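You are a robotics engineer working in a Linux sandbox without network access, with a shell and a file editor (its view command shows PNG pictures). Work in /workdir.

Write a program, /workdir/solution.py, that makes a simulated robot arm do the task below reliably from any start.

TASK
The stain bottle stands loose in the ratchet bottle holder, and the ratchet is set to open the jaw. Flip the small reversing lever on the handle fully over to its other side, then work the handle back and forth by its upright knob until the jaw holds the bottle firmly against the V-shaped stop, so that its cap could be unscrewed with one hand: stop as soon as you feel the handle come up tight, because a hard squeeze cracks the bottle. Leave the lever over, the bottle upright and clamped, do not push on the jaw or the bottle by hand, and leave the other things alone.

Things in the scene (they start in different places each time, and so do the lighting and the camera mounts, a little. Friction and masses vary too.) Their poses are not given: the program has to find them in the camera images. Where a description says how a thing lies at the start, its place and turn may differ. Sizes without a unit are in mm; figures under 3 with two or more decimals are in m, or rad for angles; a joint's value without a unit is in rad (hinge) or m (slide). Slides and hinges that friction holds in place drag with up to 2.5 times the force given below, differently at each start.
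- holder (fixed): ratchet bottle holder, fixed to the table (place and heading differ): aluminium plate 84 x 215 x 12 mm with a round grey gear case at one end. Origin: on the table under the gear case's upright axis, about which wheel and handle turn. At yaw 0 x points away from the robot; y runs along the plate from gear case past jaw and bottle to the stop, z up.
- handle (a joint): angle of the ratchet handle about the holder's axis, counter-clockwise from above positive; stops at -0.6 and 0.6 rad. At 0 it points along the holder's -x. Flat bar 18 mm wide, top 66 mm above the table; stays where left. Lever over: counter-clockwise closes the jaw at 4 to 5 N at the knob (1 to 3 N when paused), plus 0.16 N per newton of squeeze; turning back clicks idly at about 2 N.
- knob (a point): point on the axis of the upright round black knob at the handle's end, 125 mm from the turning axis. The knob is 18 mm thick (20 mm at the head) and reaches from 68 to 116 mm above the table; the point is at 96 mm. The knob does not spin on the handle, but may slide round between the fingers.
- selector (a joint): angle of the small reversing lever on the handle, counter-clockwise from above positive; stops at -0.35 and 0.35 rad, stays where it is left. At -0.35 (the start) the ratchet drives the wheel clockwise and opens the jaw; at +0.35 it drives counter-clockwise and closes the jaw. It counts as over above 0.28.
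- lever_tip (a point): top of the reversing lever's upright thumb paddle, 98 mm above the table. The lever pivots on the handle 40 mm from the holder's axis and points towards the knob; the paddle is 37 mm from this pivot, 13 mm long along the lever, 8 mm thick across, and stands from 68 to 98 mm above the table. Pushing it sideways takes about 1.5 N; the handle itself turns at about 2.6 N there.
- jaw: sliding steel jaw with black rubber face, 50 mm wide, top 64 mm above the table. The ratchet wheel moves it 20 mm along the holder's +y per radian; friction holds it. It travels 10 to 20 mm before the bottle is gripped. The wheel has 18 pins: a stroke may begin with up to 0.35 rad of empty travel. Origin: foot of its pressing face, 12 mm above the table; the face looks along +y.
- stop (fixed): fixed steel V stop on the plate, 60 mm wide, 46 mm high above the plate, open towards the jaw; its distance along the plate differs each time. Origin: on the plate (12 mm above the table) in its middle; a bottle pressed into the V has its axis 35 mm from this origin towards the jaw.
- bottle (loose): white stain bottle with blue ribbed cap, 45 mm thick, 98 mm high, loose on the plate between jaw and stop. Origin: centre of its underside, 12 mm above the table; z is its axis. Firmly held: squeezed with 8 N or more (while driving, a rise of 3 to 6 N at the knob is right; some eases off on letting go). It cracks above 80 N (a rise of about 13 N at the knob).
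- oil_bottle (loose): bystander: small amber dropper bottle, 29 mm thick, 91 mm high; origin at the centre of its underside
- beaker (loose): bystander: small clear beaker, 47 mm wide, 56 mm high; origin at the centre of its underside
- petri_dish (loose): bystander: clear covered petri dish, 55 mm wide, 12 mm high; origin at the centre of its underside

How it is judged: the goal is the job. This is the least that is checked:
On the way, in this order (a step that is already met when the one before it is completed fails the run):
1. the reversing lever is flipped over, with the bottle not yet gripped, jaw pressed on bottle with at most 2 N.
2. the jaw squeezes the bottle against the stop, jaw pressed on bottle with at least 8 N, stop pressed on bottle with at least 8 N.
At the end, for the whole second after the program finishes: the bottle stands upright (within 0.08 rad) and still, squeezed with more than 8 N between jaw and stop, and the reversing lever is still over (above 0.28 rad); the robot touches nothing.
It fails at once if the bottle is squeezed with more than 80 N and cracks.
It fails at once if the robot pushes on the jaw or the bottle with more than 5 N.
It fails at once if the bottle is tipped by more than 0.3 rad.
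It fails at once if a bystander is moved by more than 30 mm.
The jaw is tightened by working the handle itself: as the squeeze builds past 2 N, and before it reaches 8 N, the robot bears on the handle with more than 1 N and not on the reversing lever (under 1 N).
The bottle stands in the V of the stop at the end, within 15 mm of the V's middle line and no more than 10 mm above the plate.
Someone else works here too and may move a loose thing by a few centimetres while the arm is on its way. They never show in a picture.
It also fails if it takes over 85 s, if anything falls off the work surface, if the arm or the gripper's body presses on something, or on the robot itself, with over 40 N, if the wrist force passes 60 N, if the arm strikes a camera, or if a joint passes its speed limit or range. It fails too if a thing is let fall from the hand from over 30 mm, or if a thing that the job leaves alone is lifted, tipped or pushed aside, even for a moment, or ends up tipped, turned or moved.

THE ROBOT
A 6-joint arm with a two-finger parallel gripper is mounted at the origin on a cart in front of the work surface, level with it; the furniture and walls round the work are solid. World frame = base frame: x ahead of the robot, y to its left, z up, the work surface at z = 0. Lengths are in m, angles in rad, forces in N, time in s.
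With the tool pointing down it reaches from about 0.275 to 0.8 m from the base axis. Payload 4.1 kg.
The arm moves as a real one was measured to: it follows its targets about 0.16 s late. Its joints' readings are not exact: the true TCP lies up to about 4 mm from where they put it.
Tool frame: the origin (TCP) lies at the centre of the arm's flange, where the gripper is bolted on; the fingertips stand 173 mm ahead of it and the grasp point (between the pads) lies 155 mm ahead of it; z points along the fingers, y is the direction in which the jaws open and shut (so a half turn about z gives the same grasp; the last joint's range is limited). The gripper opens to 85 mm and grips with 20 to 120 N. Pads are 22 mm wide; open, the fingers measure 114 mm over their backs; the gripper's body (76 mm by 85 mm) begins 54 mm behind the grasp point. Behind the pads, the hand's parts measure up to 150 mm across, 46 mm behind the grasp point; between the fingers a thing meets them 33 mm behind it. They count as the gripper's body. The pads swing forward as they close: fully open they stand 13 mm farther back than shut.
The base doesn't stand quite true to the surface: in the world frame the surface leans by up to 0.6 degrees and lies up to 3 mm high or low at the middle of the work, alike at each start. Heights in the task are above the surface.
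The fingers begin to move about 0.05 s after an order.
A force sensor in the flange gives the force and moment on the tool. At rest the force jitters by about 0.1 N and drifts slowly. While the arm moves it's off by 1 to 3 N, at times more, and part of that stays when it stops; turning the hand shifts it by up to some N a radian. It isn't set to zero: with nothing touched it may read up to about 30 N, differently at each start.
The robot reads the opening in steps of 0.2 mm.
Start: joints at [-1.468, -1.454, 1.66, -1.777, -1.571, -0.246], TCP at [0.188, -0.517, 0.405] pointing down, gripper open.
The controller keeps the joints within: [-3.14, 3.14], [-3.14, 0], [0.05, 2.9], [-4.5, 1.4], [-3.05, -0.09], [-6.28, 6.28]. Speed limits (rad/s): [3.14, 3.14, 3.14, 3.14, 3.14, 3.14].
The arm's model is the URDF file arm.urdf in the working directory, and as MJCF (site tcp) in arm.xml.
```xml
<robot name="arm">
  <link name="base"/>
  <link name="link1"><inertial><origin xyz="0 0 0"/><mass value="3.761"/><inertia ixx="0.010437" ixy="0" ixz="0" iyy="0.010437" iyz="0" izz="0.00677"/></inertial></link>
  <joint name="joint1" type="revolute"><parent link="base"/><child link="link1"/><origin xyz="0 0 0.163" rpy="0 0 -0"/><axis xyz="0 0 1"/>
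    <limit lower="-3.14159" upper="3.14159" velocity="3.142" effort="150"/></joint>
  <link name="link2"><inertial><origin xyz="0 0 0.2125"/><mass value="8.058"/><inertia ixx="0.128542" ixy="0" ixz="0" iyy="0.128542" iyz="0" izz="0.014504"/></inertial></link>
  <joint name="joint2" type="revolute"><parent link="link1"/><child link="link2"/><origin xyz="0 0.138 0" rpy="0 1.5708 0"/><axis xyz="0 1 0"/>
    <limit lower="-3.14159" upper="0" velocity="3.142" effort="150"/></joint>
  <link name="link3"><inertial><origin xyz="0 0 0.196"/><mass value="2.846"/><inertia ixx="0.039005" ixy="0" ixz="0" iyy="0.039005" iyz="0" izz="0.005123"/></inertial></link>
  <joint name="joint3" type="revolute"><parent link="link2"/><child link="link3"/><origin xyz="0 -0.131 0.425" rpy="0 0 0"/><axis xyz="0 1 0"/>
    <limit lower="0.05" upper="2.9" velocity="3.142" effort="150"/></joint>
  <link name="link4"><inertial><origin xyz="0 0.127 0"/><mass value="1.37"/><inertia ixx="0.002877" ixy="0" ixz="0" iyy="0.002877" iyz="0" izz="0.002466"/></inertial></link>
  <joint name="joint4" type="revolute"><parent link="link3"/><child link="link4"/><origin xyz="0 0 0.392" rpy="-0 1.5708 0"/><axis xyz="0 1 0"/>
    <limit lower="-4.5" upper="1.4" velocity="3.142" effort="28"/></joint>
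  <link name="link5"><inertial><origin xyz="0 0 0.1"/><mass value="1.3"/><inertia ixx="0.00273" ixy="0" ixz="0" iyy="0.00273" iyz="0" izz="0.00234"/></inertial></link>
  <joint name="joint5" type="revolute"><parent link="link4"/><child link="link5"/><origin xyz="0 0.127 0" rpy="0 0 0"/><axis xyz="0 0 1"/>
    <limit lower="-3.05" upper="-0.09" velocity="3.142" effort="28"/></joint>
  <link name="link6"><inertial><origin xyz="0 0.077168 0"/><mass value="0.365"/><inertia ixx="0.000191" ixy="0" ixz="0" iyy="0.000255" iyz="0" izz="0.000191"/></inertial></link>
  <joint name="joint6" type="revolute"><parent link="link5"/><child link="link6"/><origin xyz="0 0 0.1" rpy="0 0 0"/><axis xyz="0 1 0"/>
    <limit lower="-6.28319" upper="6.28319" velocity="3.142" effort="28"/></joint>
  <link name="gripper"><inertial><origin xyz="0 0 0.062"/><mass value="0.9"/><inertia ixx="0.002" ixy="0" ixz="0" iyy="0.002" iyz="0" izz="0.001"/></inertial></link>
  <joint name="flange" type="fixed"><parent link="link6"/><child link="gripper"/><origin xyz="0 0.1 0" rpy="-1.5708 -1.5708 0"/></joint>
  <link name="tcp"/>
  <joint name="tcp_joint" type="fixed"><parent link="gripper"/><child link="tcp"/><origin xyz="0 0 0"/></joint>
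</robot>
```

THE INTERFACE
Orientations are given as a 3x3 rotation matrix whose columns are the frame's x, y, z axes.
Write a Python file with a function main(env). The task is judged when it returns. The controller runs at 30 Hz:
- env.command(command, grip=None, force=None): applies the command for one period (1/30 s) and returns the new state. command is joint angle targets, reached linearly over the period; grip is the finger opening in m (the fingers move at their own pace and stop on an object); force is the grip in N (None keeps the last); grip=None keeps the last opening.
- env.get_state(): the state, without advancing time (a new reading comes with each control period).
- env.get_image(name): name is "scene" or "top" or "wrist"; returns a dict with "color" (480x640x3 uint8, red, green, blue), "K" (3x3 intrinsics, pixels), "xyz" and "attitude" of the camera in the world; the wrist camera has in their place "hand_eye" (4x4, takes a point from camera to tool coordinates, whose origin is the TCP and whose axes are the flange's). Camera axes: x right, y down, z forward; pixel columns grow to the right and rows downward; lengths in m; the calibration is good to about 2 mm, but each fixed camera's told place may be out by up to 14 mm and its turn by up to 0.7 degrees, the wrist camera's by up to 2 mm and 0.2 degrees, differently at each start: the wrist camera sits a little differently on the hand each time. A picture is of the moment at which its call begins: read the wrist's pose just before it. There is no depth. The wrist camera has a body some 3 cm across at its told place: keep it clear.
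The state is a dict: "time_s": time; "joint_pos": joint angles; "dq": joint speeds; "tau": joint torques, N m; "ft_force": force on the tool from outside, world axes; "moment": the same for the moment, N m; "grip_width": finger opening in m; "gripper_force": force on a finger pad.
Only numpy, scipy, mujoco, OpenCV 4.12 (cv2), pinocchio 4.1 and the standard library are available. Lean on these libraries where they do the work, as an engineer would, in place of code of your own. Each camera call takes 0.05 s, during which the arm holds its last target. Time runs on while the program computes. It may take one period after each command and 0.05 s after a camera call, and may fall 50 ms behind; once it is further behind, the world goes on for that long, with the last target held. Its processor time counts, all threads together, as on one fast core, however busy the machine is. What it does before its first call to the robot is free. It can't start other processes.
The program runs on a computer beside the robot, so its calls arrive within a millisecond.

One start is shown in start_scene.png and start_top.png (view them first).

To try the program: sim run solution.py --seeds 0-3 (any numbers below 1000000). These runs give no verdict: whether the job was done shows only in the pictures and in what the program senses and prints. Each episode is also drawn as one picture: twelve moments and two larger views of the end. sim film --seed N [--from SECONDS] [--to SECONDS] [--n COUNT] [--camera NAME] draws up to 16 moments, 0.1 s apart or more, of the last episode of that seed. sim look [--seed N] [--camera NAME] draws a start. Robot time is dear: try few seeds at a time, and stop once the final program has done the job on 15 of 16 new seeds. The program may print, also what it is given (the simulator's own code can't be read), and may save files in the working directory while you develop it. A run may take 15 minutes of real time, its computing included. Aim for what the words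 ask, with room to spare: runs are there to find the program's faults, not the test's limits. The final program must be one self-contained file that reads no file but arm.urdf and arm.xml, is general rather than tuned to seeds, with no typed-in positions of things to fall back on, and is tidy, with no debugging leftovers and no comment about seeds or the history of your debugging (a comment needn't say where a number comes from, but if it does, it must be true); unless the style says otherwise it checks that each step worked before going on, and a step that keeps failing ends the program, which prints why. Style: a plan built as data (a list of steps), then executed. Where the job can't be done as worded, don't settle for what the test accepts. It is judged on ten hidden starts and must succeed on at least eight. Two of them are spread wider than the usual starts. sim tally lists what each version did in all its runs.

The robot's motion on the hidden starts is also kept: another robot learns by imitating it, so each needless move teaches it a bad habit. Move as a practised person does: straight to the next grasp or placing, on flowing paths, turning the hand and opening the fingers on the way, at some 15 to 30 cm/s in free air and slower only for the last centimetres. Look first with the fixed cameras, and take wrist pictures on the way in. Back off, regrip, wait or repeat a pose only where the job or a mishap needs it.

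View /workdir/start_scene.png

View /workdir/start_top.png

```bash
cd /workdir; ls -la; cat arm.xml; sim --help; nproc; python3 --version
```

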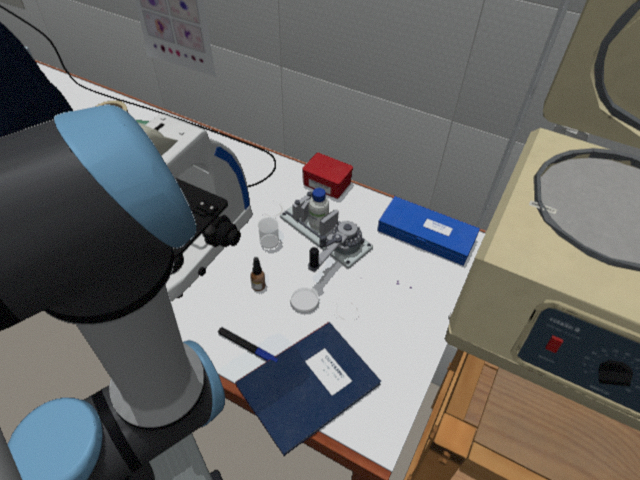

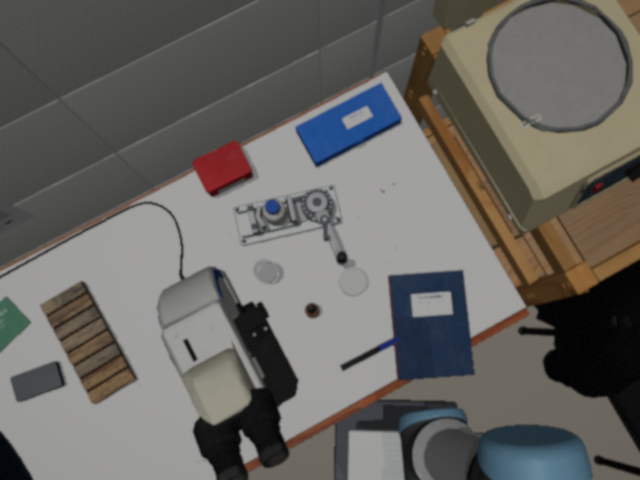

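```text
total 864
drwxr-xr-x  3 agent agent   4096 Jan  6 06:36 .
drwxr-xr-x 23 root  root    4096 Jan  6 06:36 ..
-rw-r--r--  1 agent agent   2848 Jan  1  1970 arm.urdf
-rw-r--r--  1 agent agent   1903 Jan  1  1970 arm.xml
drwxr-xr-x  2 agent agent   4096 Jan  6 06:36 pics
-rw-r--r--  1 agent agent 518215 Jan  1  1970 start_scene.png
-rw-r--r--  1 agent agent 343416 Jan  1  1970 start_top.png
<mujoco model="arm">
  <compiler angle="radian" eulerseq="XYZ"/>
  <worldbody>
    <body name="link1" pos="0 0 0.163" euler="0 0 -0">
      <joint name="joint1" axis="0 0 1" range="-3.14159 3.14159" armature="2.92"/>
      <inertial pos="0 0 0" mass="3.761" fullinertia="0.010437 0.010437 0.00677 0 0 0"/>
      <body name="link2" pos="0 0.138 0" euler="0 1.5708 0">
        <joint name="joint2" axis="0 1 0" range="-3.14159 0" armature="2.92"/>
        <inertial pos="0 0 0.2125" mass="8.058" fullinertia="0.128542 0.128542 0.014504 0 0 0"/>
        <body name="link3" pos="0 -0.131 0.425" euler="0 0 0">
          <joint name="joint3" axis="0 1 0" range="0.05 2.9" armature="2.59"/>
          <inertial pos="0 0 0.196" mass="2.846" fullinertia="0.039005 0.039005 0.005123 0 0 0"/>
          <body name="link4" pos="0 0 0.392" euler="-0 1.5708 0">
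            <joint name="joint4" axis="0 1 0" range="-4.5 1.4" armature="0.302"/>
            <inertial pos="0 0.127 0" mass="1.37" fullinertia="0.002877 0.002877 0.002466 0 0 0"/>
            <body name="link5" pos="0 0.127 0" euler="0 0 0">
              <joint name="joint5" axis="0 0 1" range="-3.05 -0.09" armature="0.297"/>
              <inertial pos="0 0 0.1" mass="1.3" fullinertia="0.00273 0.00273 0.00234 0 0 0"/>
              <body name="link6" pos="0 0 0.1" euler="0 0 0">
                <joint name="joint6" axis="0 1 0" range="-6.28319 6.28319" armature="0.292"/>
                <inertial pos="0 0.077168 0" mass="0.365" fullinertia="0.000191 0.000255 0.000191 0 0 0"/>
                <body name="gripper" pos="0 0.1 0" euler="-1.5708 -1.5708 0">
                  <inertial pos="0 0 0.062" mass="0.9" diaginertia="0.002 0.002 0.001"/>
                  <site name="tcp" pos="0 0 0"/>
                </body>
              </body>
            </body>
          </body>
        </body>
      </body>
    </body>
  </worldbody>
</mujoco>usage: sim [-h] {run,look,film,tally} ...

positional arguments:
  {run,look,film,tally}

options:
  -h, --help            show this help message and exit
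4
Python 3.13.15
```

```bash
cd /workdir; for c in run look film tally; do sim $c --help; done; sim look --seed 1; sim look --seed 1 --camera wrist; ls pics
```

```text
usage: sim run [-h] [--seeds SEEDS] [--film] program

positional arguments:
  program

options:
  -h, --help     show this help message and exit
  --seeds SEEDS
  --film
usage: sim look [-h] [--seed SEED] [--camera CAMERA]

options:
  -h, --help       show this help message and exit
  --seed SEED
  --camera CAMERA
usage: sim film [-h] [--seed SEED] [--from START] [--to STOP] [--n N]
                [--camera CAMERA]

options:
  -h, --help       show this help message and exit
  --seed SEED
  --from START
  --to STOP
  --n N
  --camera CAMERA
usage: sim tally [-h] [program]

positional arguments:
  program

options:
  -h, --help  show this help message and exit
picture: /workdir/pics/look_1.png
picture: /workdir/pics/look_2.png
look_1.png
look_2.png
```

View /workdir/pics/look_1.png

View /workdir/pics/look_2.png

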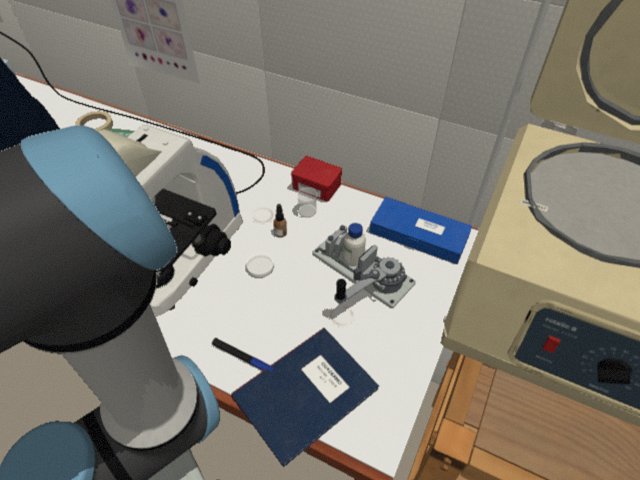

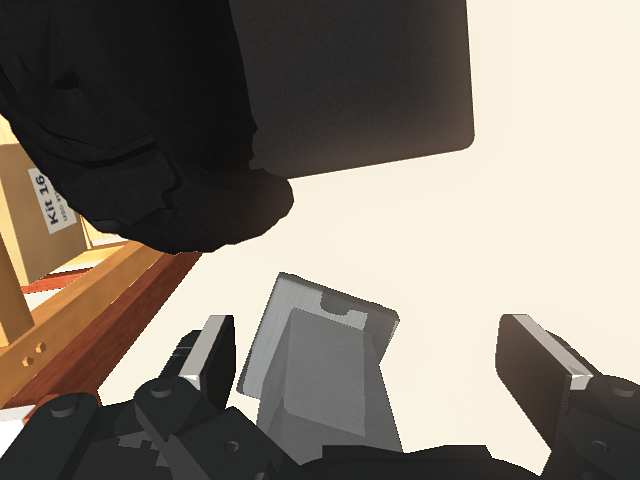

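```bash
cd /workdir; mkdir -p dev data; cat > dev/cap.py <<'E'
import numpy as np, pickle, time, os
def main(env):
    s=env.get_state()
    d={n:env.get_image(n) for n in ("scene","top","wrist")}
    d['state']=s
    k=len(os.listdir('/workdir/data'))
    pickle.dump(d,open(f'/workdir/data/cap_{time.time():.3f}.pkl','wb'))
    np.set_printoptions(precision=4,suppress=True)
    print(s)
    for n in ("scene","top","wrist"):
        print(n,{k:v for k,v in d[n].items() if k!='color'})
E
time sim run dev/cap.py --seeds 0-7 | cut -c1-250 | head -90; ls data pics
```

```text
seed 0: ran (1.45 s)
  peaks (forces smoothed over 0.04 s; joint_speed as a share of its limit): {'wrist_N': 0.02, 'joint_speed': 0.0}
  printed:
    {'time_s': 0.0, 'joint_pos': array([-1.4681, -1.4535,  1.66  , -1.7773, -1.5708, -0.2461]), 'dq': array([ 0.0008, -0.0001, -0.0012, -0.0001, -0.0005,  0.0001]), 'tau': array([ -0.2017, -27.7523, -22.665 ,  -2.5273,  -0.0181,   0.0058]), 'ft_force
    scene {'K': array([[501.1862,   0.    , 317.7196],
           [  0.    , 501.1862, 238.0195],
           [  0.    ,   0.    ,   1.    ]]), 'xyz': array([ 0.1541, -0.3544,  0.837 ]), 'attitude': array([[ 0.8345, -0.4281,  0.3469],
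           [-0.5504, -0.6191,  0.5601],
           [-0.025 , -0.6583, -0.7523]])}
    top {'K': array([[675.9076,   0.    , 326.2764],
           [  0.    , 675.9076, 233.866 ],
           [  0.    ,   0.    ,   1.    ]]), 'xyz': array([0.2934, 0.2324, 1.3785]), 'attitude': array([[-0.0031, -0.9833,  0.1818],
           [-1.    ,  0.0033,  0.0009],
           [-0.0015, -0.1818, -0.9833]])}
    wrist {'K': array([[439.0406,   0.    , 313.6165],
           [  0.    , 439.0406, 241.4394],
           [  0.    ,   0.    ,   1.    ]]), 'hand_eye': array([[ 0.0001, -0.9621, -0.2729,  0.0693],
           [ 1.    , -0.0003,  0.0011, -0.0183],
           [-0.0011, -0.2729,  0.9621,  0.0313],
           [ 0.    ,  0.    ,  0.    ,  1.    ]])}
seed 1: ran (1.45 s)
  peaks (forces smoothed over 0.04 s; joint_speed as a share of its limit): {'wrist_N': 0.02, 'joint_speed': 0.0}
  printed:
    {'time_s': 0.0, 'joint_pos': array([-1.4681, -1.4535,  1.66  , -1.7773, -1.5708, -0.2461]), 'dq': array([ 0.0002,  0.0003, -0.001 ,  0.0002,  0.0011,  0.0008]), 'tau': array([ -0.1986, -27.7713, -22.6579,  -2.5252,  -0.0021,   0.0135]), 'ft_force
    scene {'K': array([[501.1862,   0.    , 317.7196],
           [  0.    , 501.1862, 238.0195],
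           [  0.    ,   0.    ,   1.    ]]), 'xyz': array([ 0.1738, -0.3337,  0.8322]), 'attitude': array([[ 0.8371, -0.4079,  0.3646],
           [-0.5471, -0.6244,  0.5575],
           [ 0.0003, -0.6661, -0.7458]])}
    top {'K': array([[675.9076,   0.    , 326.2764],
           [  0.    , 675.9076, 233.866 ],
           [  0.    ,   0.    ,   1.    ]]), 'xyz': array([0.2833, 0.2248, 1.3675]), 'attitude': array([[-0.0188, -0.9872,  0.1584],
           [-0.9998,  0.0193,  0.0017],
           [-0.0047, -0.1583, -0.9874]])}
    wrist {'K': array([[439.0406,   0.    , 313.6165],
           [  0.    , 439.0406, 241.4394],
           [  0.    ,   0.    ,   1.    ]]), 'hand_eye': array([[ 0.0001, -0.9621, -0.2729,  0.0693],
           [ 1.    , -0.0003,  0.0011, -0.0183],
           [-0.0011, -0.2729,  0.9621,  0.0313],
           [ 0.    ,  0.    ,  0.    ,  1.    ]])}
seed 2: ran (1.45 s)
  peaks (forces smoothed over 0.04 s; joint_speed as a share of its limit): {'wrist_N': 0.02, 'joint_speed': 0.0}
  printed:
    {'time_s': 0.0, 'joint_pos': array([-1.4681, -1.4535,  1.66  , -1.7773, -1.5708, -0.2461]), 'dq': array([ 0.0001, -0.0002,  0.0002,  0.0005,  0.0007, -0.0006]), 'tau': array([ -0.2017, -27.7841, -22.6656,  -2.5276,  -0.0168,  -0.0104]), 'ft_force
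    scene {'K': array([[501.1862,   0.    , 317.7196],
           [  0.    , 501.1862, 238.0195],
           [  0.    ,   0.    ,   1.    ]]), 'xyz': array([ 0.1469, -0.3483,  0.8376]), 'attitude': array([[ 0.8427, -0.4037,  0.3562],
           [-0.5384, -0.6353,  0.5537],
           [ 0.0027, -0.6584, -0.7527]])}
    top {'K': array([[675.9076,   0.    , 326.2764],
           [  0.    , 675.9076, 233.866 ],
           [  0.    ,   0.    ,   1.    ]]), 'xyz': array([0.2764, 0.2133, 1.4053]), 'attitude': array([[-0.0302, -0.983 ,  0.1813],
           [-0.9995,  0.0321,  0.0076],
           [-0.0133, -0.181 , -0.9834]])}
    wrist {'K': array([[439.0406,   0.    , 313.6165],
           [  0.    , 439.0406, 241.4394],
           [  0.    ,   0.    ,   1.    ]]), 'hand_eye': array([[ 0.0001, -0.9621, -0.2729,  0.0693],
           [ 1.    , -0.0003,  0.0011, -0.0183],
           [-0.0011, -0.2729,  0.9621,  0.0313],
           [ 0.    ,  0.    ,  0.    ,  1.    ]])}
seed 3: ran (1.45 s)
  peaks (forces smoothed over 0.04 s; joint_speed as a share of its limit): {'wrist_N': 0.02, 'joint_speed': 0.0}
  printed:
    {'time_s': 0.0, 'joint_pos': array([-1.4681, -1.4535,  1.66  , -1.7773, -1.5708, -0.2461]), 'dq': array([-0.    ,  0.0006, -0.0002,  0.0007,  0.    , -0.0004]), 'tau': array([ -0.2138, -27.8055, -22.6689,  -2.5113,  -0.01  ,  -0.0021]), 'ft_force
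    scene {'K': array([[501.1862,   0.    , 317.7196],
           [  0.    , 501.1862, 238.0195],
           [  0.    ,   0.    ,   1.    ]]), 'xyz': array([ 0.159 , -0.3348,  0.8426]), 'attitude': array([[ 0.8641, -0.363 ,  0.3486],
           [-0.5027, -0.6564,  0.5625],
           [ 0.0246, -0.6613, -0.7497]])}
    top {'K': array([[675.9076,   0.    , 326.2764],
           [  0.    , 675.9076, 233.866 ],
           [  0.    ,   0.    ,   1.    ]]), 'xyz': array([0.2907, 0.2134, 1.3986]), 'attitude': array([[-0.012 , -0.9862,  0.1652],
           [-0.9999,  0.0124,  0.0014],
           [-0.0034, -0.1652, -0.9863]])}
    wrist {'K': array([[439.0406,   0.    , 313.6165],
           [  0.    , 439.0406, 241.4394],
           [  0.    ,   0.    ,   1.    ]]), 'hand_eye': array([[ 0.0001, -0.9621, -0.2729,  0.0693],
           [ 1.    , -0.0003,  0.0011, -0.0183],
           [-0.0011, -0.2729,  0.9621,  0.0313],
           [ 0.    ,  0.    ,  0.    ,  1.    ]])}
seed 4: ran (1.45 s)
  peaks (forces smoothed over 0.04 s; joint_speed as a share of its limit): {'wrist_N': 0.02, 'joint_speed': 0.0}
  printed:
    {'time_s': 0.0, 'joint_pos': array([-1.4681, -1.4535,  1.66  , -1.7773, -1.5708, -0.2461]), 'dq': array([ 0.0003,  0.0004, -0.0005, -0.0002, -0.0002,  0.0003]), 'tau': array([ -0.2042, -27.7953, -22.6689,  -2.5219,  -0.0297,  -0.0079]), 'ft_force
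    scene {'K': array([[501.1862,   0.    , 317.7196],
           [  0.    , 501.1862, 238.0195],
           [  0.    ,   0.    ,   1.    ]]), 'xyz': array([ 0.1646, -0.3265,  0.861 ]), 'attitude': array([[ 0.8392, -0.4183,  0.3476],
           [-0.5439, -0.6485,  0.5326],
           [ 0.0026, -0.6359, -0.7717]])}
    top {'K': array([[675.9076,   0.    , 326.2764],
data:
cap_1799217472.914.pkl
cap_1799217478.446.pkl
cap_1799217478.646.pkl
cap_1799217479.003.pkl
cap_1799217489.027.pkl
cap_1799217497.839.pkl
cap_1799217498.164.pkl
cap_1799217499.131.pkl

pics:
look_1.png
look_2.png

real	0m37.626s
user	0m0.084s
sys	0m0.016s
```

```bash
cd /workdir; cat > dev/v.py <<'E'
import pickle,glob,cv2,numpy as np
T=[];S=[]
for f in sorted(glob.glob('data/cap_*')):
    d=pickle.load(open(f,'rb'))
    print(f,d['scene']['xyz'],d['state']['ft_force'],d['state']['moment'],d['state']['grip_width'])
    T.append(cv2.resize(d['top']['color'][130:330,200:440,::-1],None,fx=2,fy=2,interpolation=cv2.INTER_CUBIC))
    S.append(cv2.resize(d['scene']['color'][150:350,220:460,::-1],None,fx=2,fy=2,interpolation=cv2.INTER_CUBIC))
cv2.imwrite('pics/T.png',np.vstack([np.hstack(T[:4]),np.hstack(T[4:8])]))
cv2.imwrite('pics/S.png',np.vstack([np.hstack(S[:4]),np.hstack(S[4:8])]))
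E
python3 dev/v.py
```

View /workdir/pics/T.png

View /workdir/pics/S.png

```text
data/cap_1799217472.914.pkl [ 0.17380847 -0.33369293  0.83218261] [  2.68071886 -17.86727307  -8.00396324] [ 0.0466622  -0.00051557  0.02674833] 0.085428
data/cap_1799217478.446.pkl [ 0.15414717 -0.35442974  0.83699356] [  9.78860158  18.52922881 -31.01831109] [ 0.60423591 -0.04037019  0.16725448] 0.085428
data/cap_1799217478.646.pkl [ 0.15904156 -0.3348182   0.84258727] [8.80756167 0.11610731 1.11847033] [-0.0127163  -0.11343195  0.07551247] 0.085428
data/cap_1799217479.003.pkl [ 0.14691477 -0.34828589  0.83762986] [ -0.73441164  -6.6417902  -26.67305166] [ 0.16000599 -0.39908076  0.09591531] 0.085428
data/cap_1799217489.027.pkl [ 0.16456532 -0.32649026  0.86096322] [-22.0918743   -1.98555646  -6.60323084] [-0.10251073  0.60489651  0.17156886] 0.085428
data/cap_1799217497.839.pkl [ 0.16487932 -0.32170678  0.83509772] [  4.12175799 -21.75102173  -4.29577819] [-1.48738909 -0.15794752 -0.63434127] 0.085428
data/cap_1799217498.164.pkl [ 0.17361118 -0.31989506  0.86142973] [-9.55477461 24.74805732  2.73139051] [ 0.7563128   0.36821333 -0.73680436] 0.085428
data/cap_1799217499.131.pkl [ 0.13812436 -0.34113109  0.82886025] [  5.21896662 -17.36400096   1.88890433] [-0.40579774 -0.14421589 -0.17403419] 0.085428
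```

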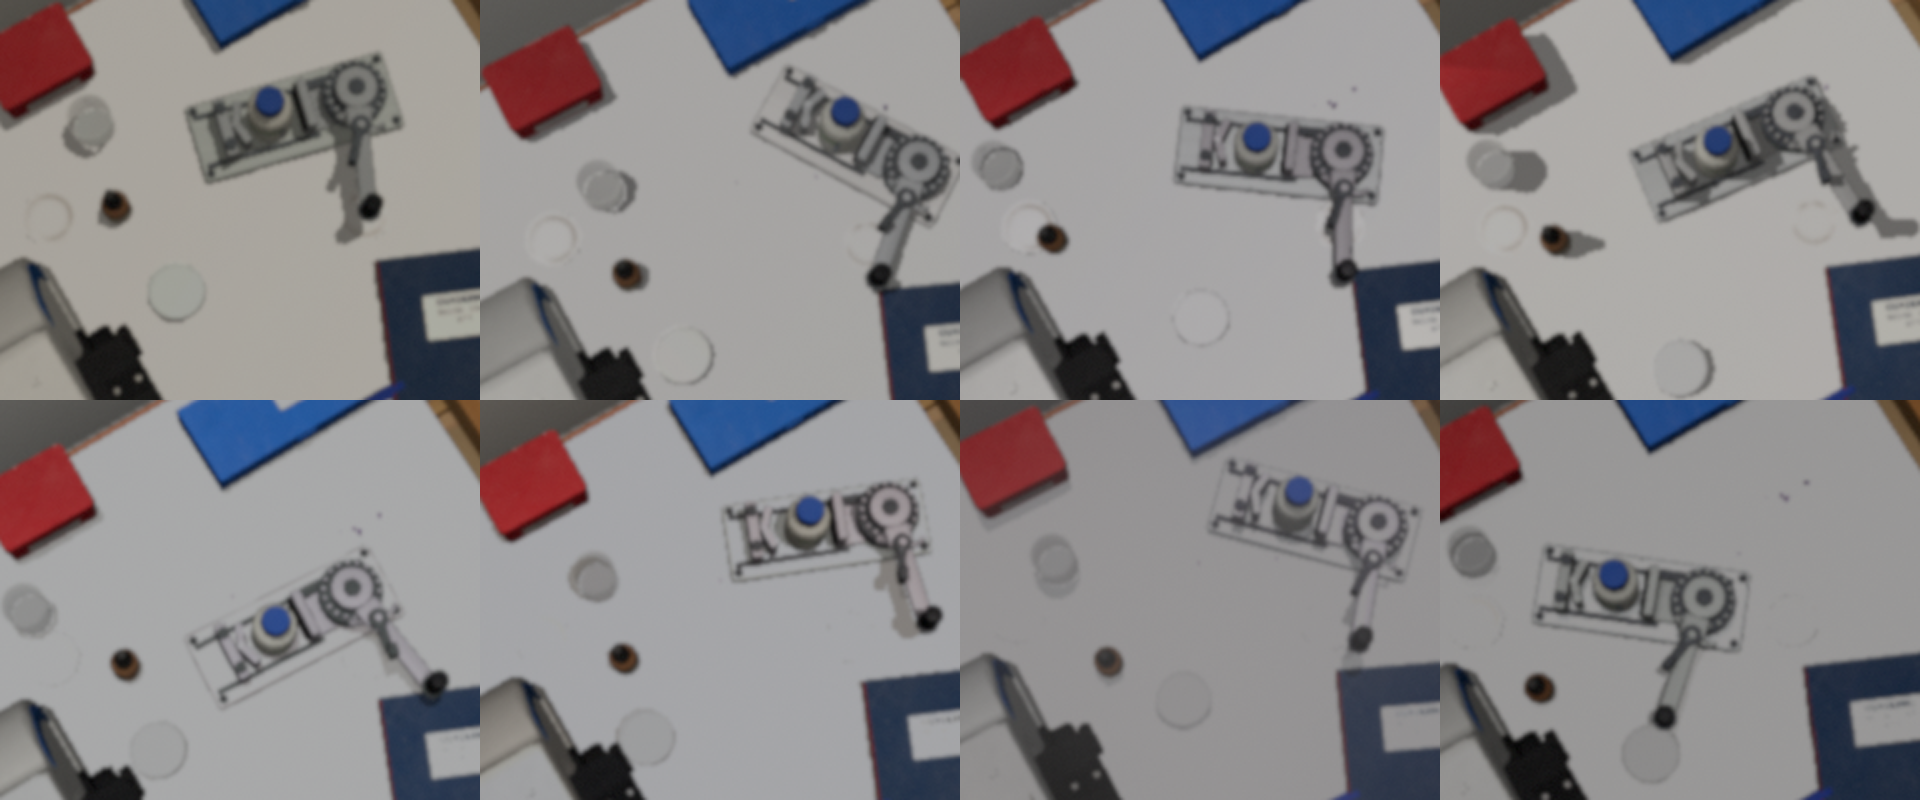

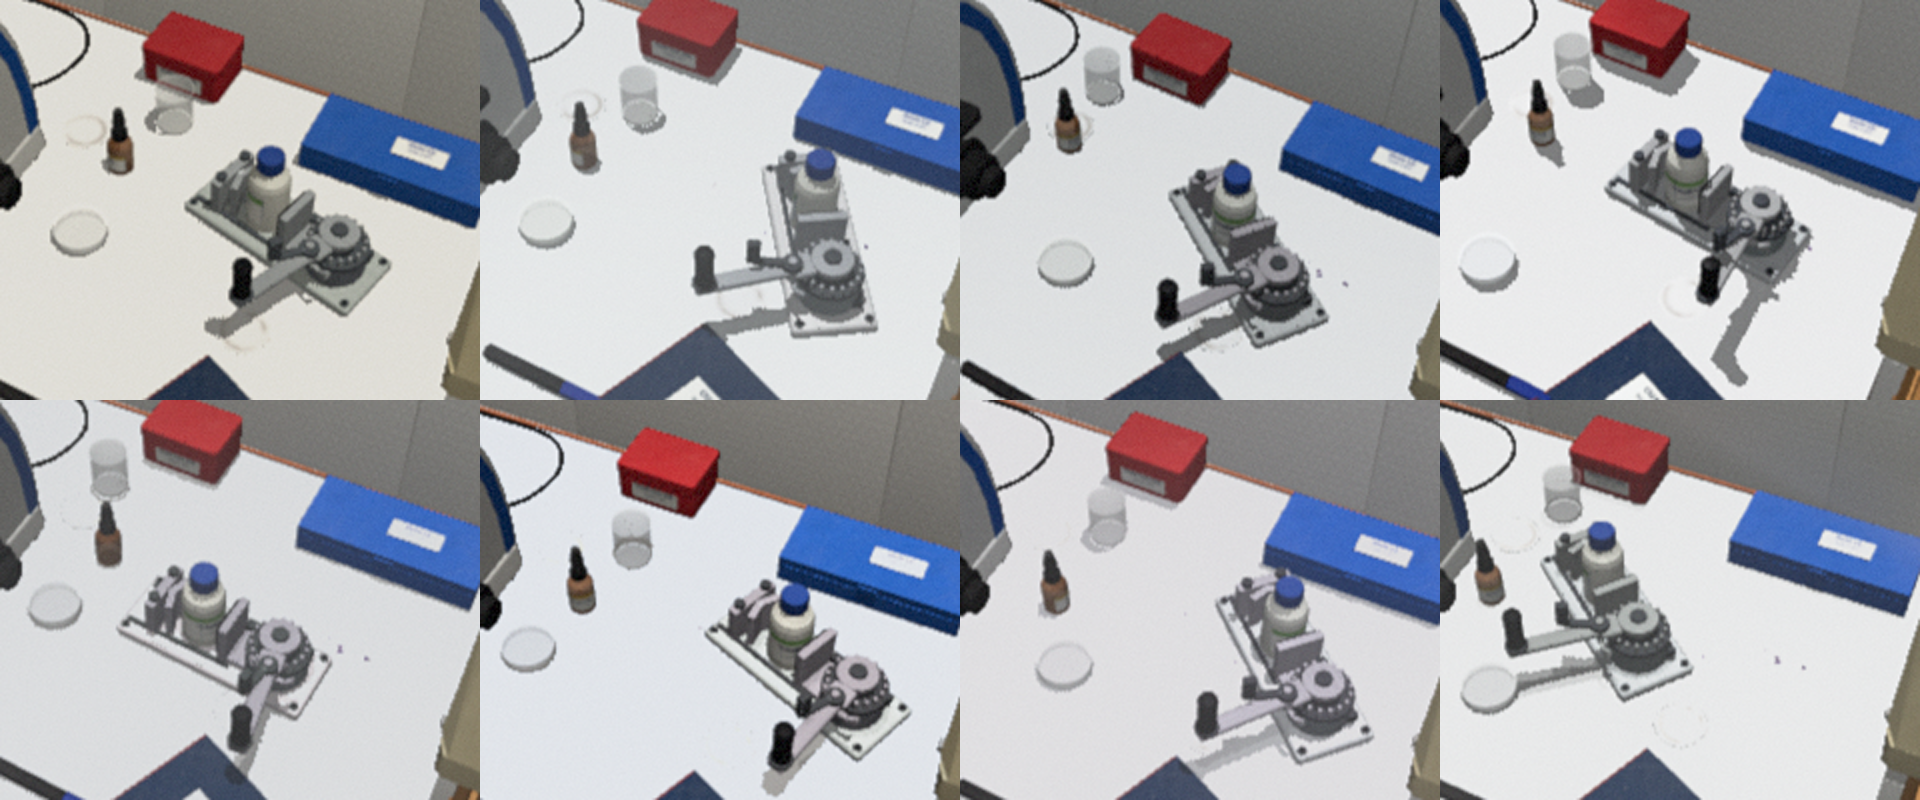

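```bash
cd /workdir; cat > dev/v2.py <<'E'
import pickle,glob,cv2,numpy as np
d=pickle.load(open(sorted(glob.glob('data/cap_*'))[2],'rb'))
for n in ('top','scene'):
    im=cv2.resize(d[n]['color'][...,::-1],None,fx=2,fy=2,interpolation=cv2.INTER_CUBIC)
    c=d[n]
    def pr(p):
        v=c['K']@(c['attitude'].T@(np.array(p)-c['xyz'])); return tuple(int(2*x) for x in v[:2]/v[2])
    for x in np.arange(0.2,1.01,0.1):
        for y in np.arange(-0.5,0.71,0.1):
            p=pr([x,y,0]); cv2.circle(im,p,2,(0,0,255),-1); cv2.putText(im,f'{x:.1f},{y:.1f}',p,0,0.35,(0,160,0))
    cv2.imwrite(f'pics/g_{n}.png',im)
import mujoco
m=mujoco.MjModel.from_xml_path('arm.xml');dd=mujoco.MjData(m);dd.qpos[:]=d['state']['joint_pos'];mujoco.mj_forward(m,dd)
print(dd.site_xmat.reshape(3,3),dd.site_xpos,dd.xpos);print(d['state'])
E
python3 dev/v2.py
```

View /workdir/pics/g_top.png

View /workdir/pics/g_scene.png

```text
[[ 3.41774073e-01 -9.39782147e-01  4.45431346e-06]
 [-9.39782147e-01 -3.41774073e-01  3.25213824e-06]
 [-1.53393260e-06 -5.29758080e-06 -1.00000000e+00]] [[ 0.18798194 -0.51686063  0.40470534]] [[ 0.          0.          0.        ]
 [ 0.          0.          0.163     ]
 [ 0.13727282  0.01414829  0.163     ]
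 [ 0.01206247 -0.0487585   0.5850795 ]
 [ 0.05139799 -0.43040856  0.5047057 ]
 [ 0.17772877 -0.41738803  0.5047057 ]
 [ 0.18798115 -0.51686108  0.50470534]
 [ 0.18798194 -0.51686063  0.40470534]]
{'time_s': 0.0, 'joint_pos': array([-1.468092, -1.4535  ,  1.659996, -1.777296, -1.570788, -0.246096]), 'dq': array([-2.35781344e-05,  6.03599978e-04, -2.10148180e-04,  6.91979696e-04,
        5.23142477e-07, -3.54812013e-04]), 'tau': array([-2.13812778e-01, -2.78055103e+01, -2.26688683e+01, -2.51134955e+00,
       -9.95413975e-03, -2.08711037e-03]), 'ft_force': array([8.80756167, 0.11610731, 1.11847033]), 'moment': array([-0.0127163 , -0.11343195,  0.07551247]), 'gripper_force': 0.0, 'grip_width': 0.085428}
```

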